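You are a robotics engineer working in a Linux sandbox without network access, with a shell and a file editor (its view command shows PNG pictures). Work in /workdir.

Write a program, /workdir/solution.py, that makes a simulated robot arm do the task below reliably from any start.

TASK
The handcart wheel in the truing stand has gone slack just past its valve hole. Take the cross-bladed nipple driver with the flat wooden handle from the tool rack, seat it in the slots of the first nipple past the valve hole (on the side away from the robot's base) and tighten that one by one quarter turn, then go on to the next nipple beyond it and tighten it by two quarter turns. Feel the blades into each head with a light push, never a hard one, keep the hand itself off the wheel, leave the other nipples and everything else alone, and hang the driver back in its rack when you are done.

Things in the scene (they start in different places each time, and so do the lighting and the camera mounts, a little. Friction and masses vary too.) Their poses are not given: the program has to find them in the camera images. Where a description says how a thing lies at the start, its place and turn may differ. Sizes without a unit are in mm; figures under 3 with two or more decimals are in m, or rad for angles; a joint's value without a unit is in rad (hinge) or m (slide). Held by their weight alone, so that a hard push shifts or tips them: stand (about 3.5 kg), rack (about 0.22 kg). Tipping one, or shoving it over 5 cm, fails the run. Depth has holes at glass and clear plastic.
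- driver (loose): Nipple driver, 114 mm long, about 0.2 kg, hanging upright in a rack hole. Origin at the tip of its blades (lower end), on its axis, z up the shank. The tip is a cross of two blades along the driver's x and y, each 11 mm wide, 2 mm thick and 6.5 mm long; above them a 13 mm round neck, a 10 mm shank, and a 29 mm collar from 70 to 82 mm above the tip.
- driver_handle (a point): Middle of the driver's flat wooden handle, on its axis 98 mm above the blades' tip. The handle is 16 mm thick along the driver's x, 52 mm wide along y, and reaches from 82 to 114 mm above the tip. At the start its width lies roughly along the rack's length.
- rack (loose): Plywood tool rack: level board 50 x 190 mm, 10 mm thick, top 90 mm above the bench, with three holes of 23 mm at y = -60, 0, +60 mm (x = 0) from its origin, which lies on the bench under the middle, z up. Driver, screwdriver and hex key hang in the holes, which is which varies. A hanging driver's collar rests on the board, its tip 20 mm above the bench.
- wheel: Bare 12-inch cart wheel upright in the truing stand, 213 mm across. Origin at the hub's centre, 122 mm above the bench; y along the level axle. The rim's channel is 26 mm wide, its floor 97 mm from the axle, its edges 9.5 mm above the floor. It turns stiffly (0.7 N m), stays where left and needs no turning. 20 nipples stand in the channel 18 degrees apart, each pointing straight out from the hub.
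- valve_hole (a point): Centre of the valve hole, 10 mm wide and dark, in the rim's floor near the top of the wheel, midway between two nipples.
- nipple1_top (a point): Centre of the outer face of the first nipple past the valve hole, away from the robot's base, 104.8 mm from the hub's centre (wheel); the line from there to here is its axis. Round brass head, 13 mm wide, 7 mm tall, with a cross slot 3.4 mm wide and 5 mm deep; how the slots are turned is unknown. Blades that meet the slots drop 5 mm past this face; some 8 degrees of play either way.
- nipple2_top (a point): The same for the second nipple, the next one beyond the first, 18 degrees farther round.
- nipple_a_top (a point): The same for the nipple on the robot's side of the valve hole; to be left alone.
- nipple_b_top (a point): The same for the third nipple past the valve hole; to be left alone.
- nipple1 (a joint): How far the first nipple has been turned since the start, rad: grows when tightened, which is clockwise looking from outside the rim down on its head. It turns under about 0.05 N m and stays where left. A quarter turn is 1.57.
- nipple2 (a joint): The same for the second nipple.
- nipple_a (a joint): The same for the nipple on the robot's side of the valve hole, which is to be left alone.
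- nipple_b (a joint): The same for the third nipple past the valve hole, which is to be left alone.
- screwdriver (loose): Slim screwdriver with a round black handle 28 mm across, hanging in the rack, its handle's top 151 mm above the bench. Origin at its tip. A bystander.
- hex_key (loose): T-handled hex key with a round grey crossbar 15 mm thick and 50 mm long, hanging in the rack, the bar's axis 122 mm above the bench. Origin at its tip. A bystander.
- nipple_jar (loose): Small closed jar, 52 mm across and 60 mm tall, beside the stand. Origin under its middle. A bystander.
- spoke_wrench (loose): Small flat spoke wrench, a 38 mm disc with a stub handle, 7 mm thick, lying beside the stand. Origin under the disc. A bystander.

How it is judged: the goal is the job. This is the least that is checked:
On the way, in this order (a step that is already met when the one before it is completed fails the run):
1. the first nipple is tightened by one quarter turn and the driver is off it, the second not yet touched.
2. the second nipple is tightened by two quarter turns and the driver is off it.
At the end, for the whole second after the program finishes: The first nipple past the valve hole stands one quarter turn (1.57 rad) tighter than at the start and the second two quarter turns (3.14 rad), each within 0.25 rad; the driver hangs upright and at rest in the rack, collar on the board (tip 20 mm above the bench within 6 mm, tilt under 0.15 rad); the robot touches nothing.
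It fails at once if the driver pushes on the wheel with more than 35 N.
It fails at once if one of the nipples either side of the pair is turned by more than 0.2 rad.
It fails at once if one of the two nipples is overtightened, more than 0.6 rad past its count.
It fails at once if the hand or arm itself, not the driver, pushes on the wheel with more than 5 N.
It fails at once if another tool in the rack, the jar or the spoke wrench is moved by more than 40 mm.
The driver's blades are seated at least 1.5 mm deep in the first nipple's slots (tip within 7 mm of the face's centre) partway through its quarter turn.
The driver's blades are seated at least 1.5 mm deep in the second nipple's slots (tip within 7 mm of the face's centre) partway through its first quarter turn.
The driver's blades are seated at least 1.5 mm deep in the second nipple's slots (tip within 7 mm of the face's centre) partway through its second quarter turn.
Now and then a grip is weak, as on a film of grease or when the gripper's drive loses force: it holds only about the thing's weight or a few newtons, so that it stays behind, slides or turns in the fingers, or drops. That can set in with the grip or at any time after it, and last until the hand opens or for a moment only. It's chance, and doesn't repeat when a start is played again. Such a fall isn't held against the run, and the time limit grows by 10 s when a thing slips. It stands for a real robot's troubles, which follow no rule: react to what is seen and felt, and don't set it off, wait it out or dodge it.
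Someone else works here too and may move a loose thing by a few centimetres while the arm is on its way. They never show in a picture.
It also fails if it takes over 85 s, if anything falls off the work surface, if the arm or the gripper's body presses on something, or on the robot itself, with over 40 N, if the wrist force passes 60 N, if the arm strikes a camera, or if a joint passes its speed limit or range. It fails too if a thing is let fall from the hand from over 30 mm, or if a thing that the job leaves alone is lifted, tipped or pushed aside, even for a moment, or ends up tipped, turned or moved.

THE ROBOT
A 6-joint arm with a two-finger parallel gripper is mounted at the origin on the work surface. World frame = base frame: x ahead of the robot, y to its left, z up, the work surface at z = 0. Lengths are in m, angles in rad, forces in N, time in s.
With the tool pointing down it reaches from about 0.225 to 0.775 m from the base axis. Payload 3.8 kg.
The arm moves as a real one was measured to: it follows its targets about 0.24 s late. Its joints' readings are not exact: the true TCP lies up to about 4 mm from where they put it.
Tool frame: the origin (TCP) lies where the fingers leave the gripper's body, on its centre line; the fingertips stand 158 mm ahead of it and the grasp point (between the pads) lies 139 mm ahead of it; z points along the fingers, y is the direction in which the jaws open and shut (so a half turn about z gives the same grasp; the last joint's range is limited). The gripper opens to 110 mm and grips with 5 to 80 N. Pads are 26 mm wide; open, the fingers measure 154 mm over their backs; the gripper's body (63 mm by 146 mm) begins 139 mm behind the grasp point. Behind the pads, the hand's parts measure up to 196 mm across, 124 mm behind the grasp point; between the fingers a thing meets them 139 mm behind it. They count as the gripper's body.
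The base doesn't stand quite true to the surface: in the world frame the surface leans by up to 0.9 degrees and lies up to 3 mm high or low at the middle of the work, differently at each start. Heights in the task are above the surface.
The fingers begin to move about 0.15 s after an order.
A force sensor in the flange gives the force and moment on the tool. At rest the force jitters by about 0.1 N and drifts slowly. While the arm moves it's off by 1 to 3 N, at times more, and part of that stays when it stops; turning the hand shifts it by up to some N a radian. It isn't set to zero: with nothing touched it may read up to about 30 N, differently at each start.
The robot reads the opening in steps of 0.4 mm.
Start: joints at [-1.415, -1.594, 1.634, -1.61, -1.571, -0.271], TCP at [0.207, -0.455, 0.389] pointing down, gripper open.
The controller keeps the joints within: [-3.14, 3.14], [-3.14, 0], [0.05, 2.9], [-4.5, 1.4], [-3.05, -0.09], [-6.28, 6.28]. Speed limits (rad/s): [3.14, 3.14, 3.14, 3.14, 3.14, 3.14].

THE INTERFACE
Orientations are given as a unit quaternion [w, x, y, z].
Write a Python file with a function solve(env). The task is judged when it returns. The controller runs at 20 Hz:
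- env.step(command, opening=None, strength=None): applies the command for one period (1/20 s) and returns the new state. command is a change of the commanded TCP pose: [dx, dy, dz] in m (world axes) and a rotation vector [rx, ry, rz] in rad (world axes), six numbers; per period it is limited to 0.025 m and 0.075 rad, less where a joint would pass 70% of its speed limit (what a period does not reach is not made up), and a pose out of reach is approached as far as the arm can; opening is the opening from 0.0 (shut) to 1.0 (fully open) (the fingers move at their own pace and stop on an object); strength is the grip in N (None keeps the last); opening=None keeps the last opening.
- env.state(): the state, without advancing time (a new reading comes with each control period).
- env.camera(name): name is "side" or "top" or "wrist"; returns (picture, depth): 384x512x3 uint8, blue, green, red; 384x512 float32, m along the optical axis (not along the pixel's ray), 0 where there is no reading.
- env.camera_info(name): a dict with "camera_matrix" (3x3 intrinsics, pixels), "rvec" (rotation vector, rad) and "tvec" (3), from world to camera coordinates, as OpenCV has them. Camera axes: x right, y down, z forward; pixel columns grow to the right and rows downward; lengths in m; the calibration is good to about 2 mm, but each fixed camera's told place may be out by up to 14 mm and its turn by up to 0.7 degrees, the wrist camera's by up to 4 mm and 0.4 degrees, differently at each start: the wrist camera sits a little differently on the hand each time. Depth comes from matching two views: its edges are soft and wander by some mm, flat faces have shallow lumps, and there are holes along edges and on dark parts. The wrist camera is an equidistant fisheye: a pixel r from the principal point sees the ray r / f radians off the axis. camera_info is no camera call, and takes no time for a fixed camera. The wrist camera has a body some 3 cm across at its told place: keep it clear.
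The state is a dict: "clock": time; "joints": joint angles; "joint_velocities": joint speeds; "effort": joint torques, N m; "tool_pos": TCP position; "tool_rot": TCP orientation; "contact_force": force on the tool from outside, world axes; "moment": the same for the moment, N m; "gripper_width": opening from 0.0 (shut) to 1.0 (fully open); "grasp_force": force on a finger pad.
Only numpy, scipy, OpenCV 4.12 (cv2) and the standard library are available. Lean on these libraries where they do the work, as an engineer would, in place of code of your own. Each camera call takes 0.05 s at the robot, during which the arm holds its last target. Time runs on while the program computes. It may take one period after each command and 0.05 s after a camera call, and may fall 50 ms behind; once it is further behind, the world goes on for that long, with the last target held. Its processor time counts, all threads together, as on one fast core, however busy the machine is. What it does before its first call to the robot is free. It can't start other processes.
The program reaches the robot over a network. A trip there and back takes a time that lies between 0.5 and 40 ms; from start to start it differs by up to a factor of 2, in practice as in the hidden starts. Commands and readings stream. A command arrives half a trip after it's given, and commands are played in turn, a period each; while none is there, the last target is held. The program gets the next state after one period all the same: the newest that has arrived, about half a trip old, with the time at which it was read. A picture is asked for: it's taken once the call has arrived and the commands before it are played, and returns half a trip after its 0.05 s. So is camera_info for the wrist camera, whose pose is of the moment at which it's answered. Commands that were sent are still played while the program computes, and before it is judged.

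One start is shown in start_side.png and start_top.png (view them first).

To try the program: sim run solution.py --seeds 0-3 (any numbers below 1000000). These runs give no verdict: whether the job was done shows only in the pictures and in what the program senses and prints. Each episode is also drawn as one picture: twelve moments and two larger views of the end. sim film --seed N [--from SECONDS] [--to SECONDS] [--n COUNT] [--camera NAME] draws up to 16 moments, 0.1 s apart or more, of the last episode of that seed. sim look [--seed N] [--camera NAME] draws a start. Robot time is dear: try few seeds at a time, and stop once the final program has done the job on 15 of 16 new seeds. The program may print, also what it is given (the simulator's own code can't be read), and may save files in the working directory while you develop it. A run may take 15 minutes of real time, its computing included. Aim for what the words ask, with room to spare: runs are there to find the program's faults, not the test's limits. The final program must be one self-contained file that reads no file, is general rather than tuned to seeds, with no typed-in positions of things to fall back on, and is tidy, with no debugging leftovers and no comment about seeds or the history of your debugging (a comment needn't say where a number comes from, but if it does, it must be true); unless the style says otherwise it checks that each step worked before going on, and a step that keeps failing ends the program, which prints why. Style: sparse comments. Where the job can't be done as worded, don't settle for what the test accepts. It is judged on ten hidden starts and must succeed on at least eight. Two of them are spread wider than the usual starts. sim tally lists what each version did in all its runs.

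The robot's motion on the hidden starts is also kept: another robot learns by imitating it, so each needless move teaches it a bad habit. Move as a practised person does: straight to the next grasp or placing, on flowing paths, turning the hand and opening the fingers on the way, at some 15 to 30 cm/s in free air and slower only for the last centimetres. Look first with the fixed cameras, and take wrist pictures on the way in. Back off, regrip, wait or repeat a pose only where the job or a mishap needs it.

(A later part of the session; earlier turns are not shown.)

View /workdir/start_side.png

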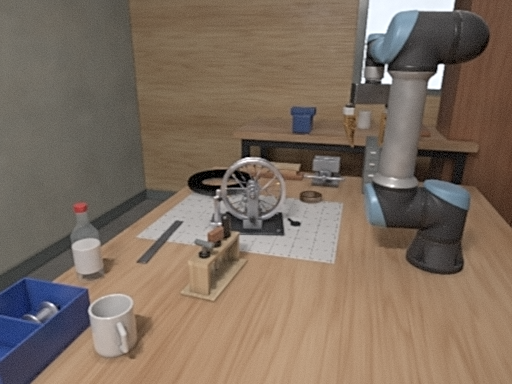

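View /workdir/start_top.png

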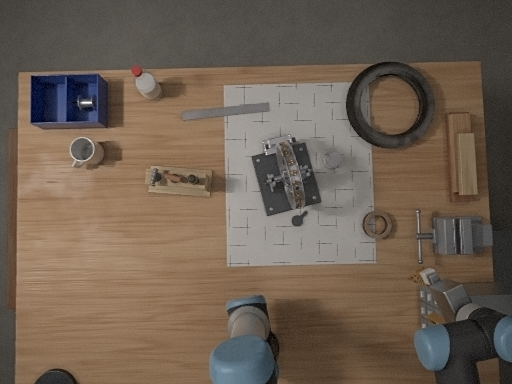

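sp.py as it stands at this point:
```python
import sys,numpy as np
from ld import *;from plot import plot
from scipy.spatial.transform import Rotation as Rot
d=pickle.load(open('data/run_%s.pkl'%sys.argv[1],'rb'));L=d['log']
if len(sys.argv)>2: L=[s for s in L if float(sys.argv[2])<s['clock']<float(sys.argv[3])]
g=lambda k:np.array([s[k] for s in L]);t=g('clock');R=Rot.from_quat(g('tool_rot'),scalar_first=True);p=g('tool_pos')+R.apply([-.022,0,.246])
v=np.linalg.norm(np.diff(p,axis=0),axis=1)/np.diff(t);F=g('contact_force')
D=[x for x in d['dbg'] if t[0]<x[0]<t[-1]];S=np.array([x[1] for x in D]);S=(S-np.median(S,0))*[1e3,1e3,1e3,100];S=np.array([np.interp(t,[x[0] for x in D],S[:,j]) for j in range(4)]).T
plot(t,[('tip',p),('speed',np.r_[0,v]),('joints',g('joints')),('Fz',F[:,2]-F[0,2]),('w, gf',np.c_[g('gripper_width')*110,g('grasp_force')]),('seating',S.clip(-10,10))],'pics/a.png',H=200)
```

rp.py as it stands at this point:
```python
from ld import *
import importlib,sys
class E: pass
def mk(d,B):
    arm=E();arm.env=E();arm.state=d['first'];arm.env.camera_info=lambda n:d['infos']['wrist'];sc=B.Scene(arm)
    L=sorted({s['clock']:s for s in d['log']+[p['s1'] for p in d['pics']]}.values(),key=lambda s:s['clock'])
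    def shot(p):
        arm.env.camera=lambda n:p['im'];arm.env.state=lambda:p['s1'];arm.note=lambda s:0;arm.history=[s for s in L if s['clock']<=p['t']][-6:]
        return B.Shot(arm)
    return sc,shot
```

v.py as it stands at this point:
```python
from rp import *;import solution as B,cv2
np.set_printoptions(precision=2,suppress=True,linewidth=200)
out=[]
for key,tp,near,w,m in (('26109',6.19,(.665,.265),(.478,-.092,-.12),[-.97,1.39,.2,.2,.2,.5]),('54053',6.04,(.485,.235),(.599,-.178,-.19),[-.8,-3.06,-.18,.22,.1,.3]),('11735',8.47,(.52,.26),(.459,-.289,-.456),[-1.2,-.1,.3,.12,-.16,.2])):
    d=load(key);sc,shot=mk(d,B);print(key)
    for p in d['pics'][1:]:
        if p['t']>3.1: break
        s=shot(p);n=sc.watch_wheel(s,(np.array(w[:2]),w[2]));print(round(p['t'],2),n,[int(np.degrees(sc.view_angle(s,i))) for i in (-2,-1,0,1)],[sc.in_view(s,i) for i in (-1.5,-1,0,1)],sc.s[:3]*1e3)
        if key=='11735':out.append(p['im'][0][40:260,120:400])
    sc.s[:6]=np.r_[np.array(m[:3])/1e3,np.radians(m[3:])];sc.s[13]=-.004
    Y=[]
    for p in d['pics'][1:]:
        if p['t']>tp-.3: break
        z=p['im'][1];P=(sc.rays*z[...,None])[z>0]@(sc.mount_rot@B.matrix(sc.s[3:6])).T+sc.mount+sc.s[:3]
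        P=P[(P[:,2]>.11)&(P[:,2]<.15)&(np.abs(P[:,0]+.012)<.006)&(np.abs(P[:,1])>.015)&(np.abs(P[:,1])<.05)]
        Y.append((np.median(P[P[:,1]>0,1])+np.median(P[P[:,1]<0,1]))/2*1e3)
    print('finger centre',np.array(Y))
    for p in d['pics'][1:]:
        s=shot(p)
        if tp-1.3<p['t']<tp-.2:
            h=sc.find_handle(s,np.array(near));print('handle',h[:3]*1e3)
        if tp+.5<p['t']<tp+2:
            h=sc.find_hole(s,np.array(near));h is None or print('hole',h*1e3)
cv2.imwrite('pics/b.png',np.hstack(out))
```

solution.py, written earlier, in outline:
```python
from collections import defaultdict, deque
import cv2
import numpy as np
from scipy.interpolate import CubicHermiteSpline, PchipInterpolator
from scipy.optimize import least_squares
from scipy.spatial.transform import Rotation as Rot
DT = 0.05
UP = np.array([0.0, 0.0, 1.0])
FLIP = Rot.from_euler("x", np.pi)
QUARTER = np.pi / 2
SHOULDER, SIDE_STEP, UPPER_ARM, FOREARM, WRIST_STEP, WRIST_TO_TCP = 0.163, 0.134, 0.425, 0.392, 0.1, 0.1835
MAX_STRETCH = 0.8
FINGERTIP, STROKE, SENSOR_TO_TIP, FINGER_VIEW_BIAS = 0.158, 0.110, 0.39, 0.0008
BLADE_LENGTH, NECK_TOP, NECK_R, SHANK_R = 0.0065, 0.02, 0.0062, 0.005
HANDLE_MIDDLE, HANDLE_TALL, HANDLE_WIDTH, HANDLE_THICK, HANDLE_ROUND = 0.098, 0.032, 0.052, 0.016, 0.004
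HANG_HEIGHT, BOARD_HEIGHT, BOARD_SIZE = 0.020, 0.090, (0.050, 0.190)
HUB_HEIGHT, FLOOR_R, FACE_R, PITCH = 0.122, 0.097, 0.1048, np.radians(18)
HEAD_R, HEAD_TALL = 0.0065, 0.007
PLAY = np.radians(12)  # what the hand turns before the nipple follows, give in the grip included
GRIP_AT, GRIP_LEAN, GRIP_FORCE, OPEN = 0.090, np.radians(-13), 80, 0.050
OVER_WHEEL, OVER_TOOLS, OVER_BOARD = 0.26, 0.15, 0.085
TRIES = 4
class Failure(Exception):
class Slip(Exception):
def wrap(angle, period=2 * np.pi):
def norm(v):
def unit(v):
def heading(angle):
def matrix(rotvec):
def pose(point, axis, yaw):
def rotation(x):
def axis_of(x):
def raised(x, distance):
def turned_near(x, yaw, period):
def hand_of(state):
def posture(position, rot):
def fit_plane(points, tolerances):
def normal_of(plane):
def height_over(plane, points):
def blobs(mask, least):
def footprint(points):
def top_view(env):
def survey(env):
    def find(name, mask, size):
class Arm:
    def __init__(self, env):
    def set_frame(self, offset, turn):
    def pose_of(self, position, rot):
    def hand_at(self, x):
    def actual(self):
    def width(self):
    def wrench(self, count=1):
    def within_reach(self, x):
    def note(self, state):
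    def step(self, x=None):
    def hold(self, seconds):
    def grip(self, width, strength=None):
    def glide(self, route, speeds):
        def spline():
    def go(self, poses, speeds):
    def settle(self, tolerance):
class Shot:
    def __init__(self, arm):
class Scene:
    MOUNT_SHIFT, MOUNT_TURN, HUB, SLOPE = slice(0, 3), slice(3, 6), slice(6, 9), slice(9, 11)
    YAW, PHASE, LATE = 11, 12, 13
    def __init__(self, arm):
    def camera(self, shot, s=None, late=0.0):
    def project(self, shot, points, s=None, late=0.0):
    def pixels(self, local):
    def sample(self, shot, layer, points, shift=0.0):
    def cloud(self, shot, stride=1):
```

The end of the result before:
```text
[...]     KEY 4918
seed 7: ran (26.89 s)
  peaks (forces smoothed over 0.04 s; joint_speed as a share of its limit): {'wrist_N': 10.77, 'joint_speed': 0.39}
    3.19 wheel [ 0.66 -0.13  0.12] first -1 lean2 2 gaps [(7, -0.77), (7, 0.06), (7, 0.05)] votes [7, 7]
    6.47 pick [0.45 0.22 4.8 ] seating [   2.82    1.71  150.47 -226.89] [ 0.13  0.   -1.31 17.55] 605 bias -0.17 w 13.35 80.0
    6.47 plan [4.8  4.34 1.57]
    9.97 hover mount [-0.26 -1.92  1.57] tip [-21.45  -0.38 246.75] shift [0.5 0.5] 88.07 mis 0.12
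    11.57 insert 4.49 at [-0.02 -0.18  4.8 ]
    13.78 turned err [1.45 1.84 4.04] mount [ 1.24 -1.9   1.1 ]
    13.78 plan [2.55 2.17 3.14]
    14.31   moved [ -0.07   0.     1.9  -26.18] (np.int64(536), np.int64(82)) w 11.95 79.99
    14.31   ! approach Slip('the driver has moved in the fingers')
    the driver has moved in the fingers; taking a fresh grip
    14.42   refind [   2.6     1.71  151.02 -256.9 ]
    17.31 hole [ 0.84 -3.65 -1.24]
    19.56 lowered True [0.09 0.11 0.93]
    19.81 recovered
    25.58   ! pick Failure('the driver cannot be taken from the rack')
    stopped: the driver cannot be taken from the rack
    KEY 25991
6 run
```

```bash
cd /workdir; python3 sp.py 39980 8 17.5; mv pics/a.png pics/c.png; python3 sp.py 25991 10 26; 
cat > v.py <<'E'
from rp import *;import cv2
rows=[]
for key,t0,t1 in (('31653',6,8.3),('25991',19.5,26)):
    d=load(key);P=[p for p in d['pics'] if t0<p['t']<t1][:9]
    rows.append(np.hstack([cv2.resize(cv2.convertScaleAbs(p['im'][0][155:255,255:310],alpha=1.2),None,fx=4,fy=4,interpolation=cv2.INTER_CUBIC) for p in P]))
w=max(r.shape[1] for r in rows)
cv2.imwrite('pics/b.png',np.vstack([np.pad(r,((0,0),(0,w-r.shape[1]),(0,0))) for r in rows]))
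E
python3 v.py
```

View /workdir/pics/c.png

View /workdir/pics/a.png

View /workdir/pics/b.png

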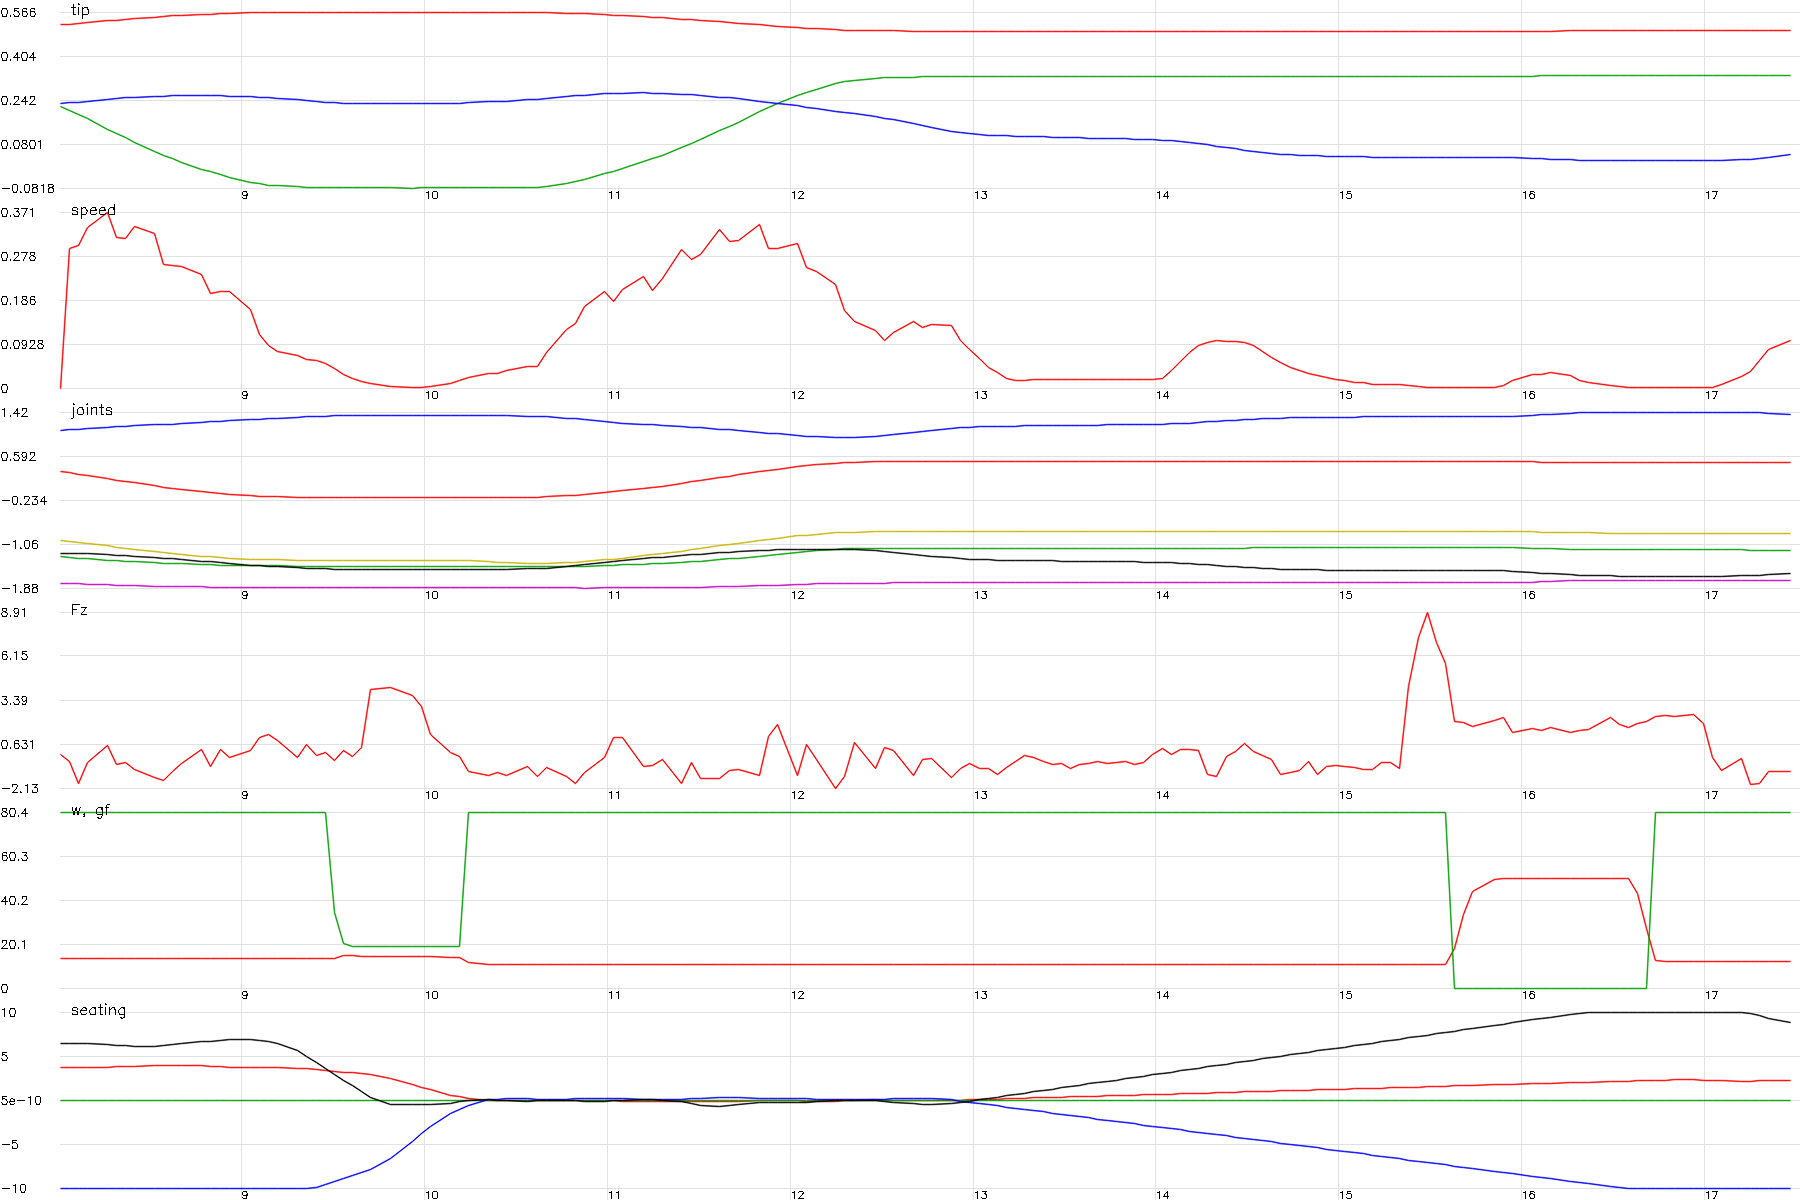

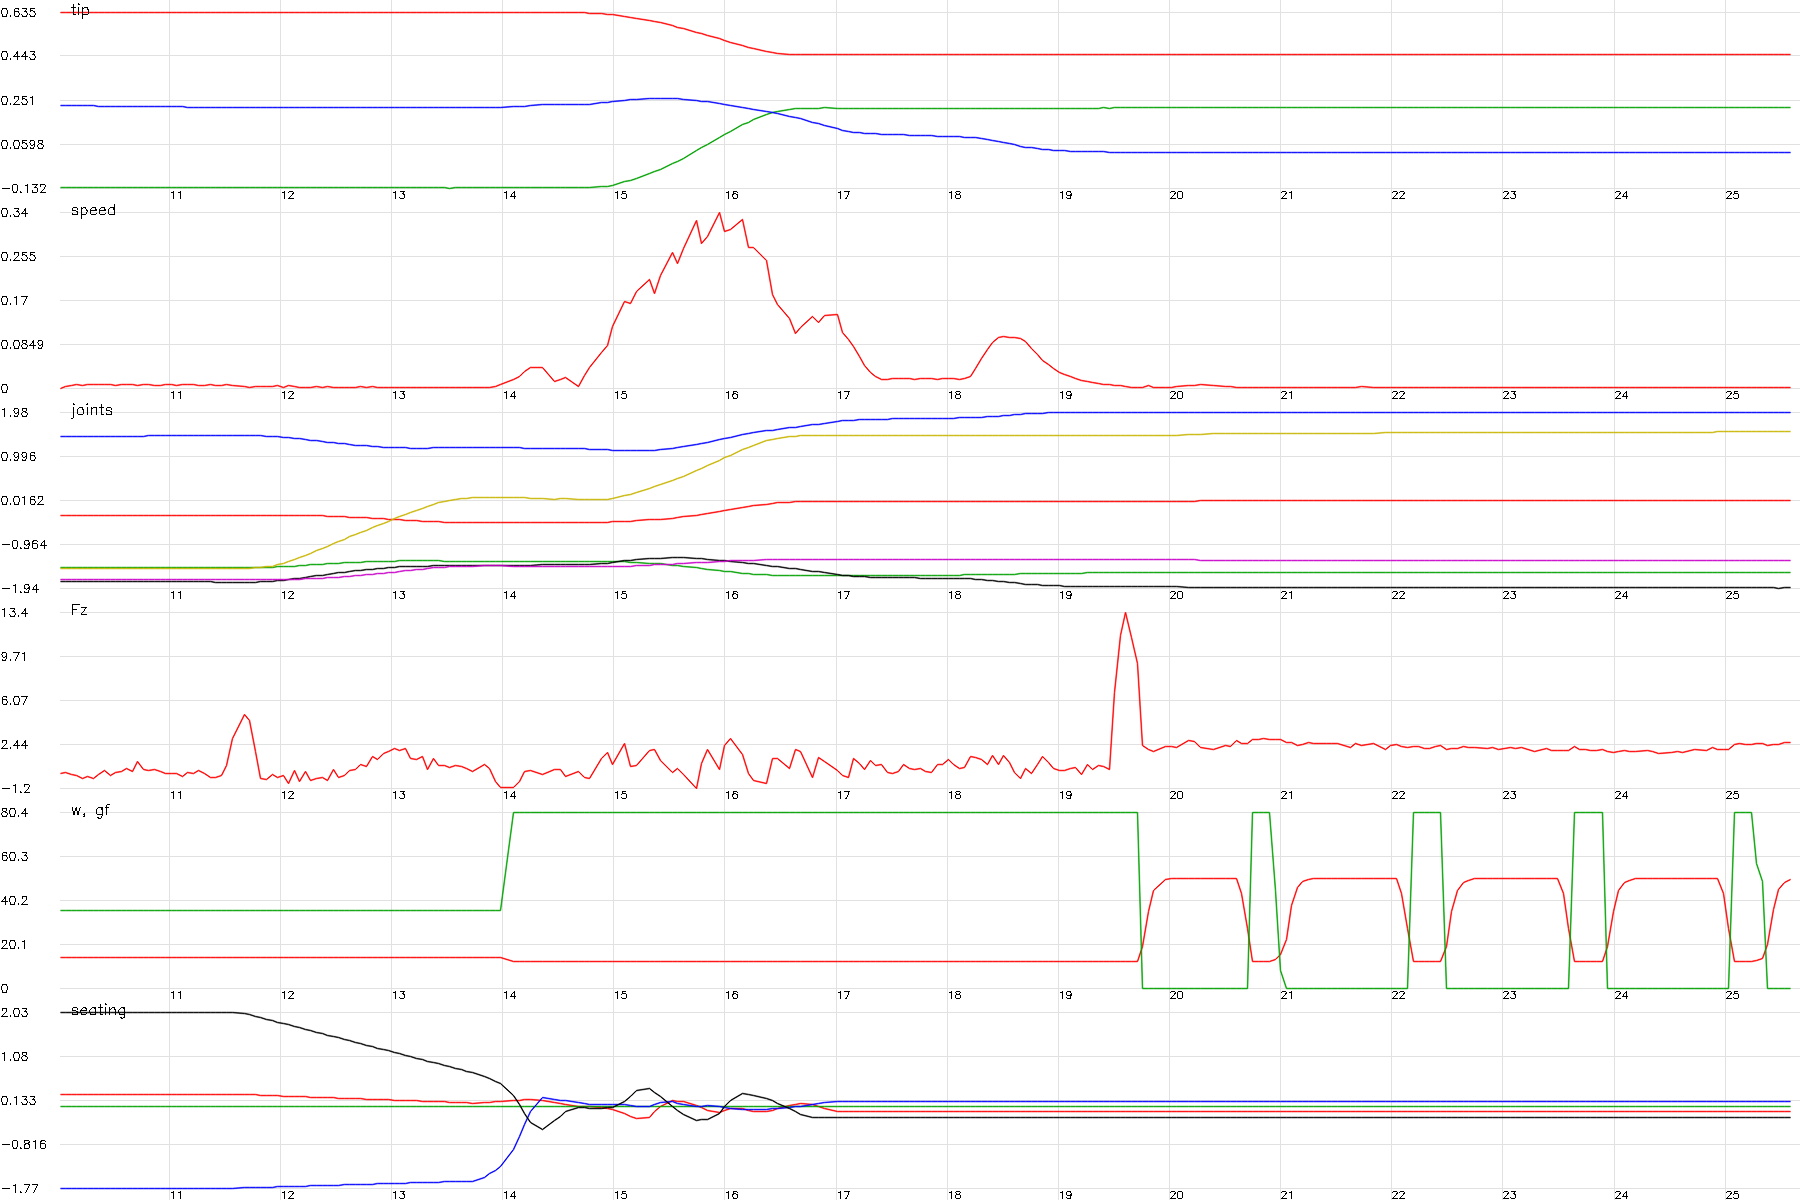

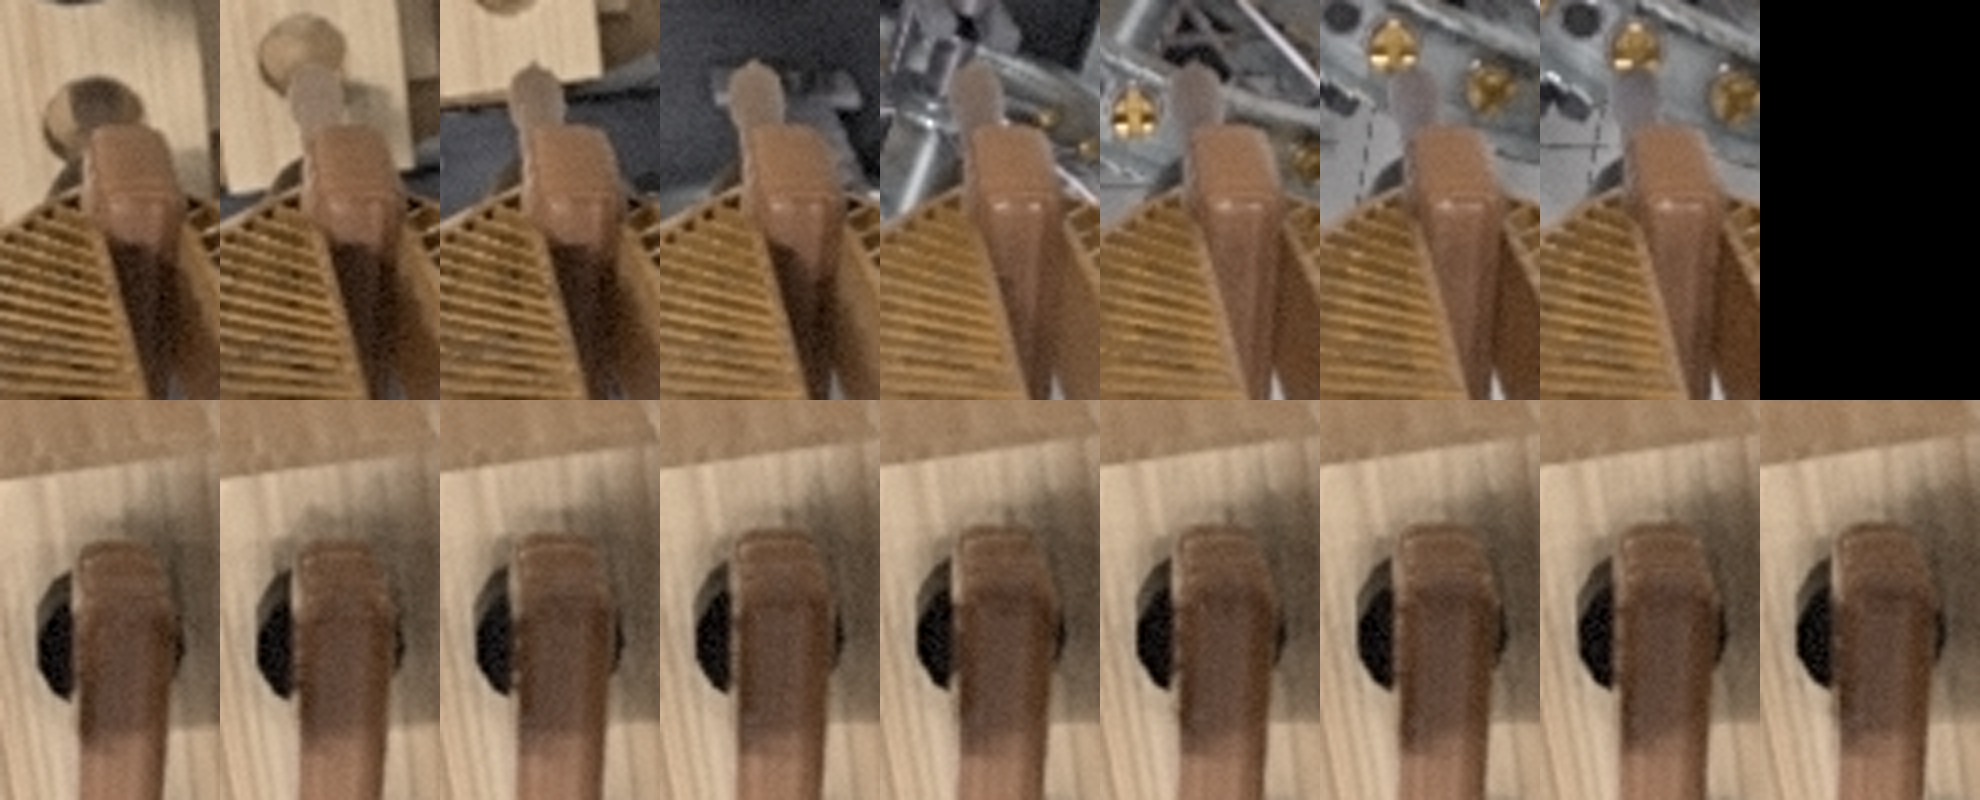

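```bash
cd /workdir; cat > v.py <<'E'
from rp import *;import solution as B,cv2
np.set_printoptions(precision=2,suppress=True,linewidth=200)
for key,t0,t1,gy in (('26109',6.2,9.8,-1.2),('54053',24.2,28,3.2),('11735',5.9,9.9,0.03),('27767',5.5,8.6,1.09),('39980',17,20.5,1.11),('31653',5.5,8.3,.67),('31653',21.6,24.5,.67),('4918',5.8,9.4,.35),('25991',6.5,10,1.71)):
    d=load(key);sc,shot=mk(d,B);D=[x for x in d['dbg'] if t0<x[0]<t1 and x[3]>40];w=np.median([x[1] for x in D],0);w[1]=gy/1e3
    h=B.Hold(sc,w);S={k:np.zeros(len(h.SHIFTS)) for k in 'abc'};per=[]
    for x in D:
        p=min(d['pics'],key=lambda p:abs(p['t']-x[0]));s=shot(p);h.trace(s);tip,edge,n=h.outline
        im=p['im'][0].astype('f4')
        i,o=(cv2.remap(im,(h.SHIFTS[:,None]+edge+k*n).astype('f4'),None,cv2.INTER_CUBIC) for k in(-.8,.8))
        g=np.abs((o-i).mean(2))
        a=np.minimum(g,40).mean(1);S['a']+=a;S['b']+=np.sqrt(g).mean(1)**4
        k=h.SHIFTS[a.argmax()];per.append(k.tolist()+[int(a.max())])
        S['c']+=np.log(g+3).mean(1)
    print(key,'old',h.SHIFTS[h.score.argmax()],*[h.SHIFTS[S[k].argmax()] for k in S],round((S['a'].max()-np.median(S['a']))/len(D),1),per)
E
python3 v.py
```

```text
26109 old [-0.75  0.5 ] [-0.75  0.25] [-0.75  0.25] [-0.75  0.25] 13.7 [[-0.25, 2.5, 38], [-0.5, 0.25, 14], [-0.75, 0.25, 33], [-0.75, 0.5, 18], [-0.5, 0.5, 26], [-0.75, 0.75, 38], [-1.0, -0.25, 34], [-0.75, -0.75, 23], [0.0, -0.75, 17], [-0.75, 0.0, 20], [-1.0, -3.25, 21]]
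54053 old [-0.25 -0.25] [-0.25 -0.75] [-0.25 -0.5 ] [-0.25 -0.5 ] 12.9 [[1.0, 3.5, 30], [-0.25, -0.5, 21], [-0.25, -0.5, 32], [-0.5, -1.0, 23], [-0.5, -1.0, 19], [-0.25, -0.75, 39], [-0.25, -0.75, 33], [-0.5, -1.5, 26], [-0.5, -3.5, 27], [-0.25, -0.5, 14], [-0.25, -0.5, 19], [-0.25, -1.75, 17]]
11735 old [1.   0.25] [1. 0.] [1.   0.25] [1. 0.] 13.4 [[-2.75, 3.5, 14], [1.0, 0.0, 20], [1.0, 0.25, 32], [0.75, -0.75, 31], [0.75, -0.25, 12], [1.0, 0.5, 39], [1.0, 0.5, 37], [1.0, 0.25, 23], [0.75, -1.25, 24], [1.25, -0.75, 26], [1.25, 0.5, 21], [1.25, -3.5, 26]]
27767 old [0.5  0.25] [ 0.5  -0.25] [ 0.5 -0.5] [ 0.5 -0.5] 12.8 [[0.75, 2.0, 35], [0.0, -0.25, 13], [0.75, 0.25, 29], [0.75, 0.5, 35], [0.5, -1.0, 38], [0.5, -0.75, 21], [0.25, 0.0, 10], [0.0, -0.5, 16]]
39980 old [0.5 0.5] [0.5  0.25] [0.5 0.5] [0.5  0.25] 15.3 [[1.25, 3.5, 31], [0.5, 0.25, 13], [0.75, 0.5, 27], [0.25, 0.0, 32], [0.5, 0.5, 38], [0.25, -0.25, 40], [0.5, 0.0, 25], [0.5, -1.25, 24], [0.5, 0.25, 34], [0.25, -3.0, 29]]
31653 old [ 3.  -3.5] [1.25 0.75] [1.75 0.75] [1.25 0.75] 9.0 [[1.75, 2.75, 34], [1.5, 1.5, 13], [1.5, 0.75, 35], [1.5, -0.25, 32], [2.75, -3.5, 24], [2.0, 0.0, 24], [-3.5, -3.25, 18], [1.0, 0.5, 16]]
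31653 old [1.5  2.75] [1.5 0. ] [1.5  0.25] [1.75 0.  ] 9.5 [[1.25, 3.25, 35], [1.5, 0.25, 13], [1.25, 0.25, 38], [1.25, -0.25, 32], [0.75, -3.25, 26], [1.75, 1.25, 22], [1.75, 2.5, 20], [1.75, 3.25, 16]]
4918 old [1.5 1. ] [1.25 1.  ] [1.5 1. ] [1.25 1.  ] 11.3 [[1.5, 2.75, 19], [-3.25, 0.75, 8], [1.25, 1.0, 18], [0.75, 0.0, 27], [1.5, 1.0, 31], [1.5, 0.75, 31], [1.5, 1.0, 33], [1.0, 0.75, 18], [-0.5, -2.25, 26], [2.5, 3.25, 12]]
25991 old [0.5  0.25] [ 0.5  -0.25] [ 0.5  -0.25] [ 0.5  -0.25] 16.7 [[1.0, 2.0, 30], [0.75, 0.5, 20], [0.5, 0.0, 37], [0.75, 0.0, 36], [1.0, 0.0, 40], [1.0, 0.5, 37], [0.25, -1.5, 38], [0.5, -0.25, 36], [0.5, -1.0, 29], [-0.25, -0.75, 19], [0.25, -0.5, 20]]
```

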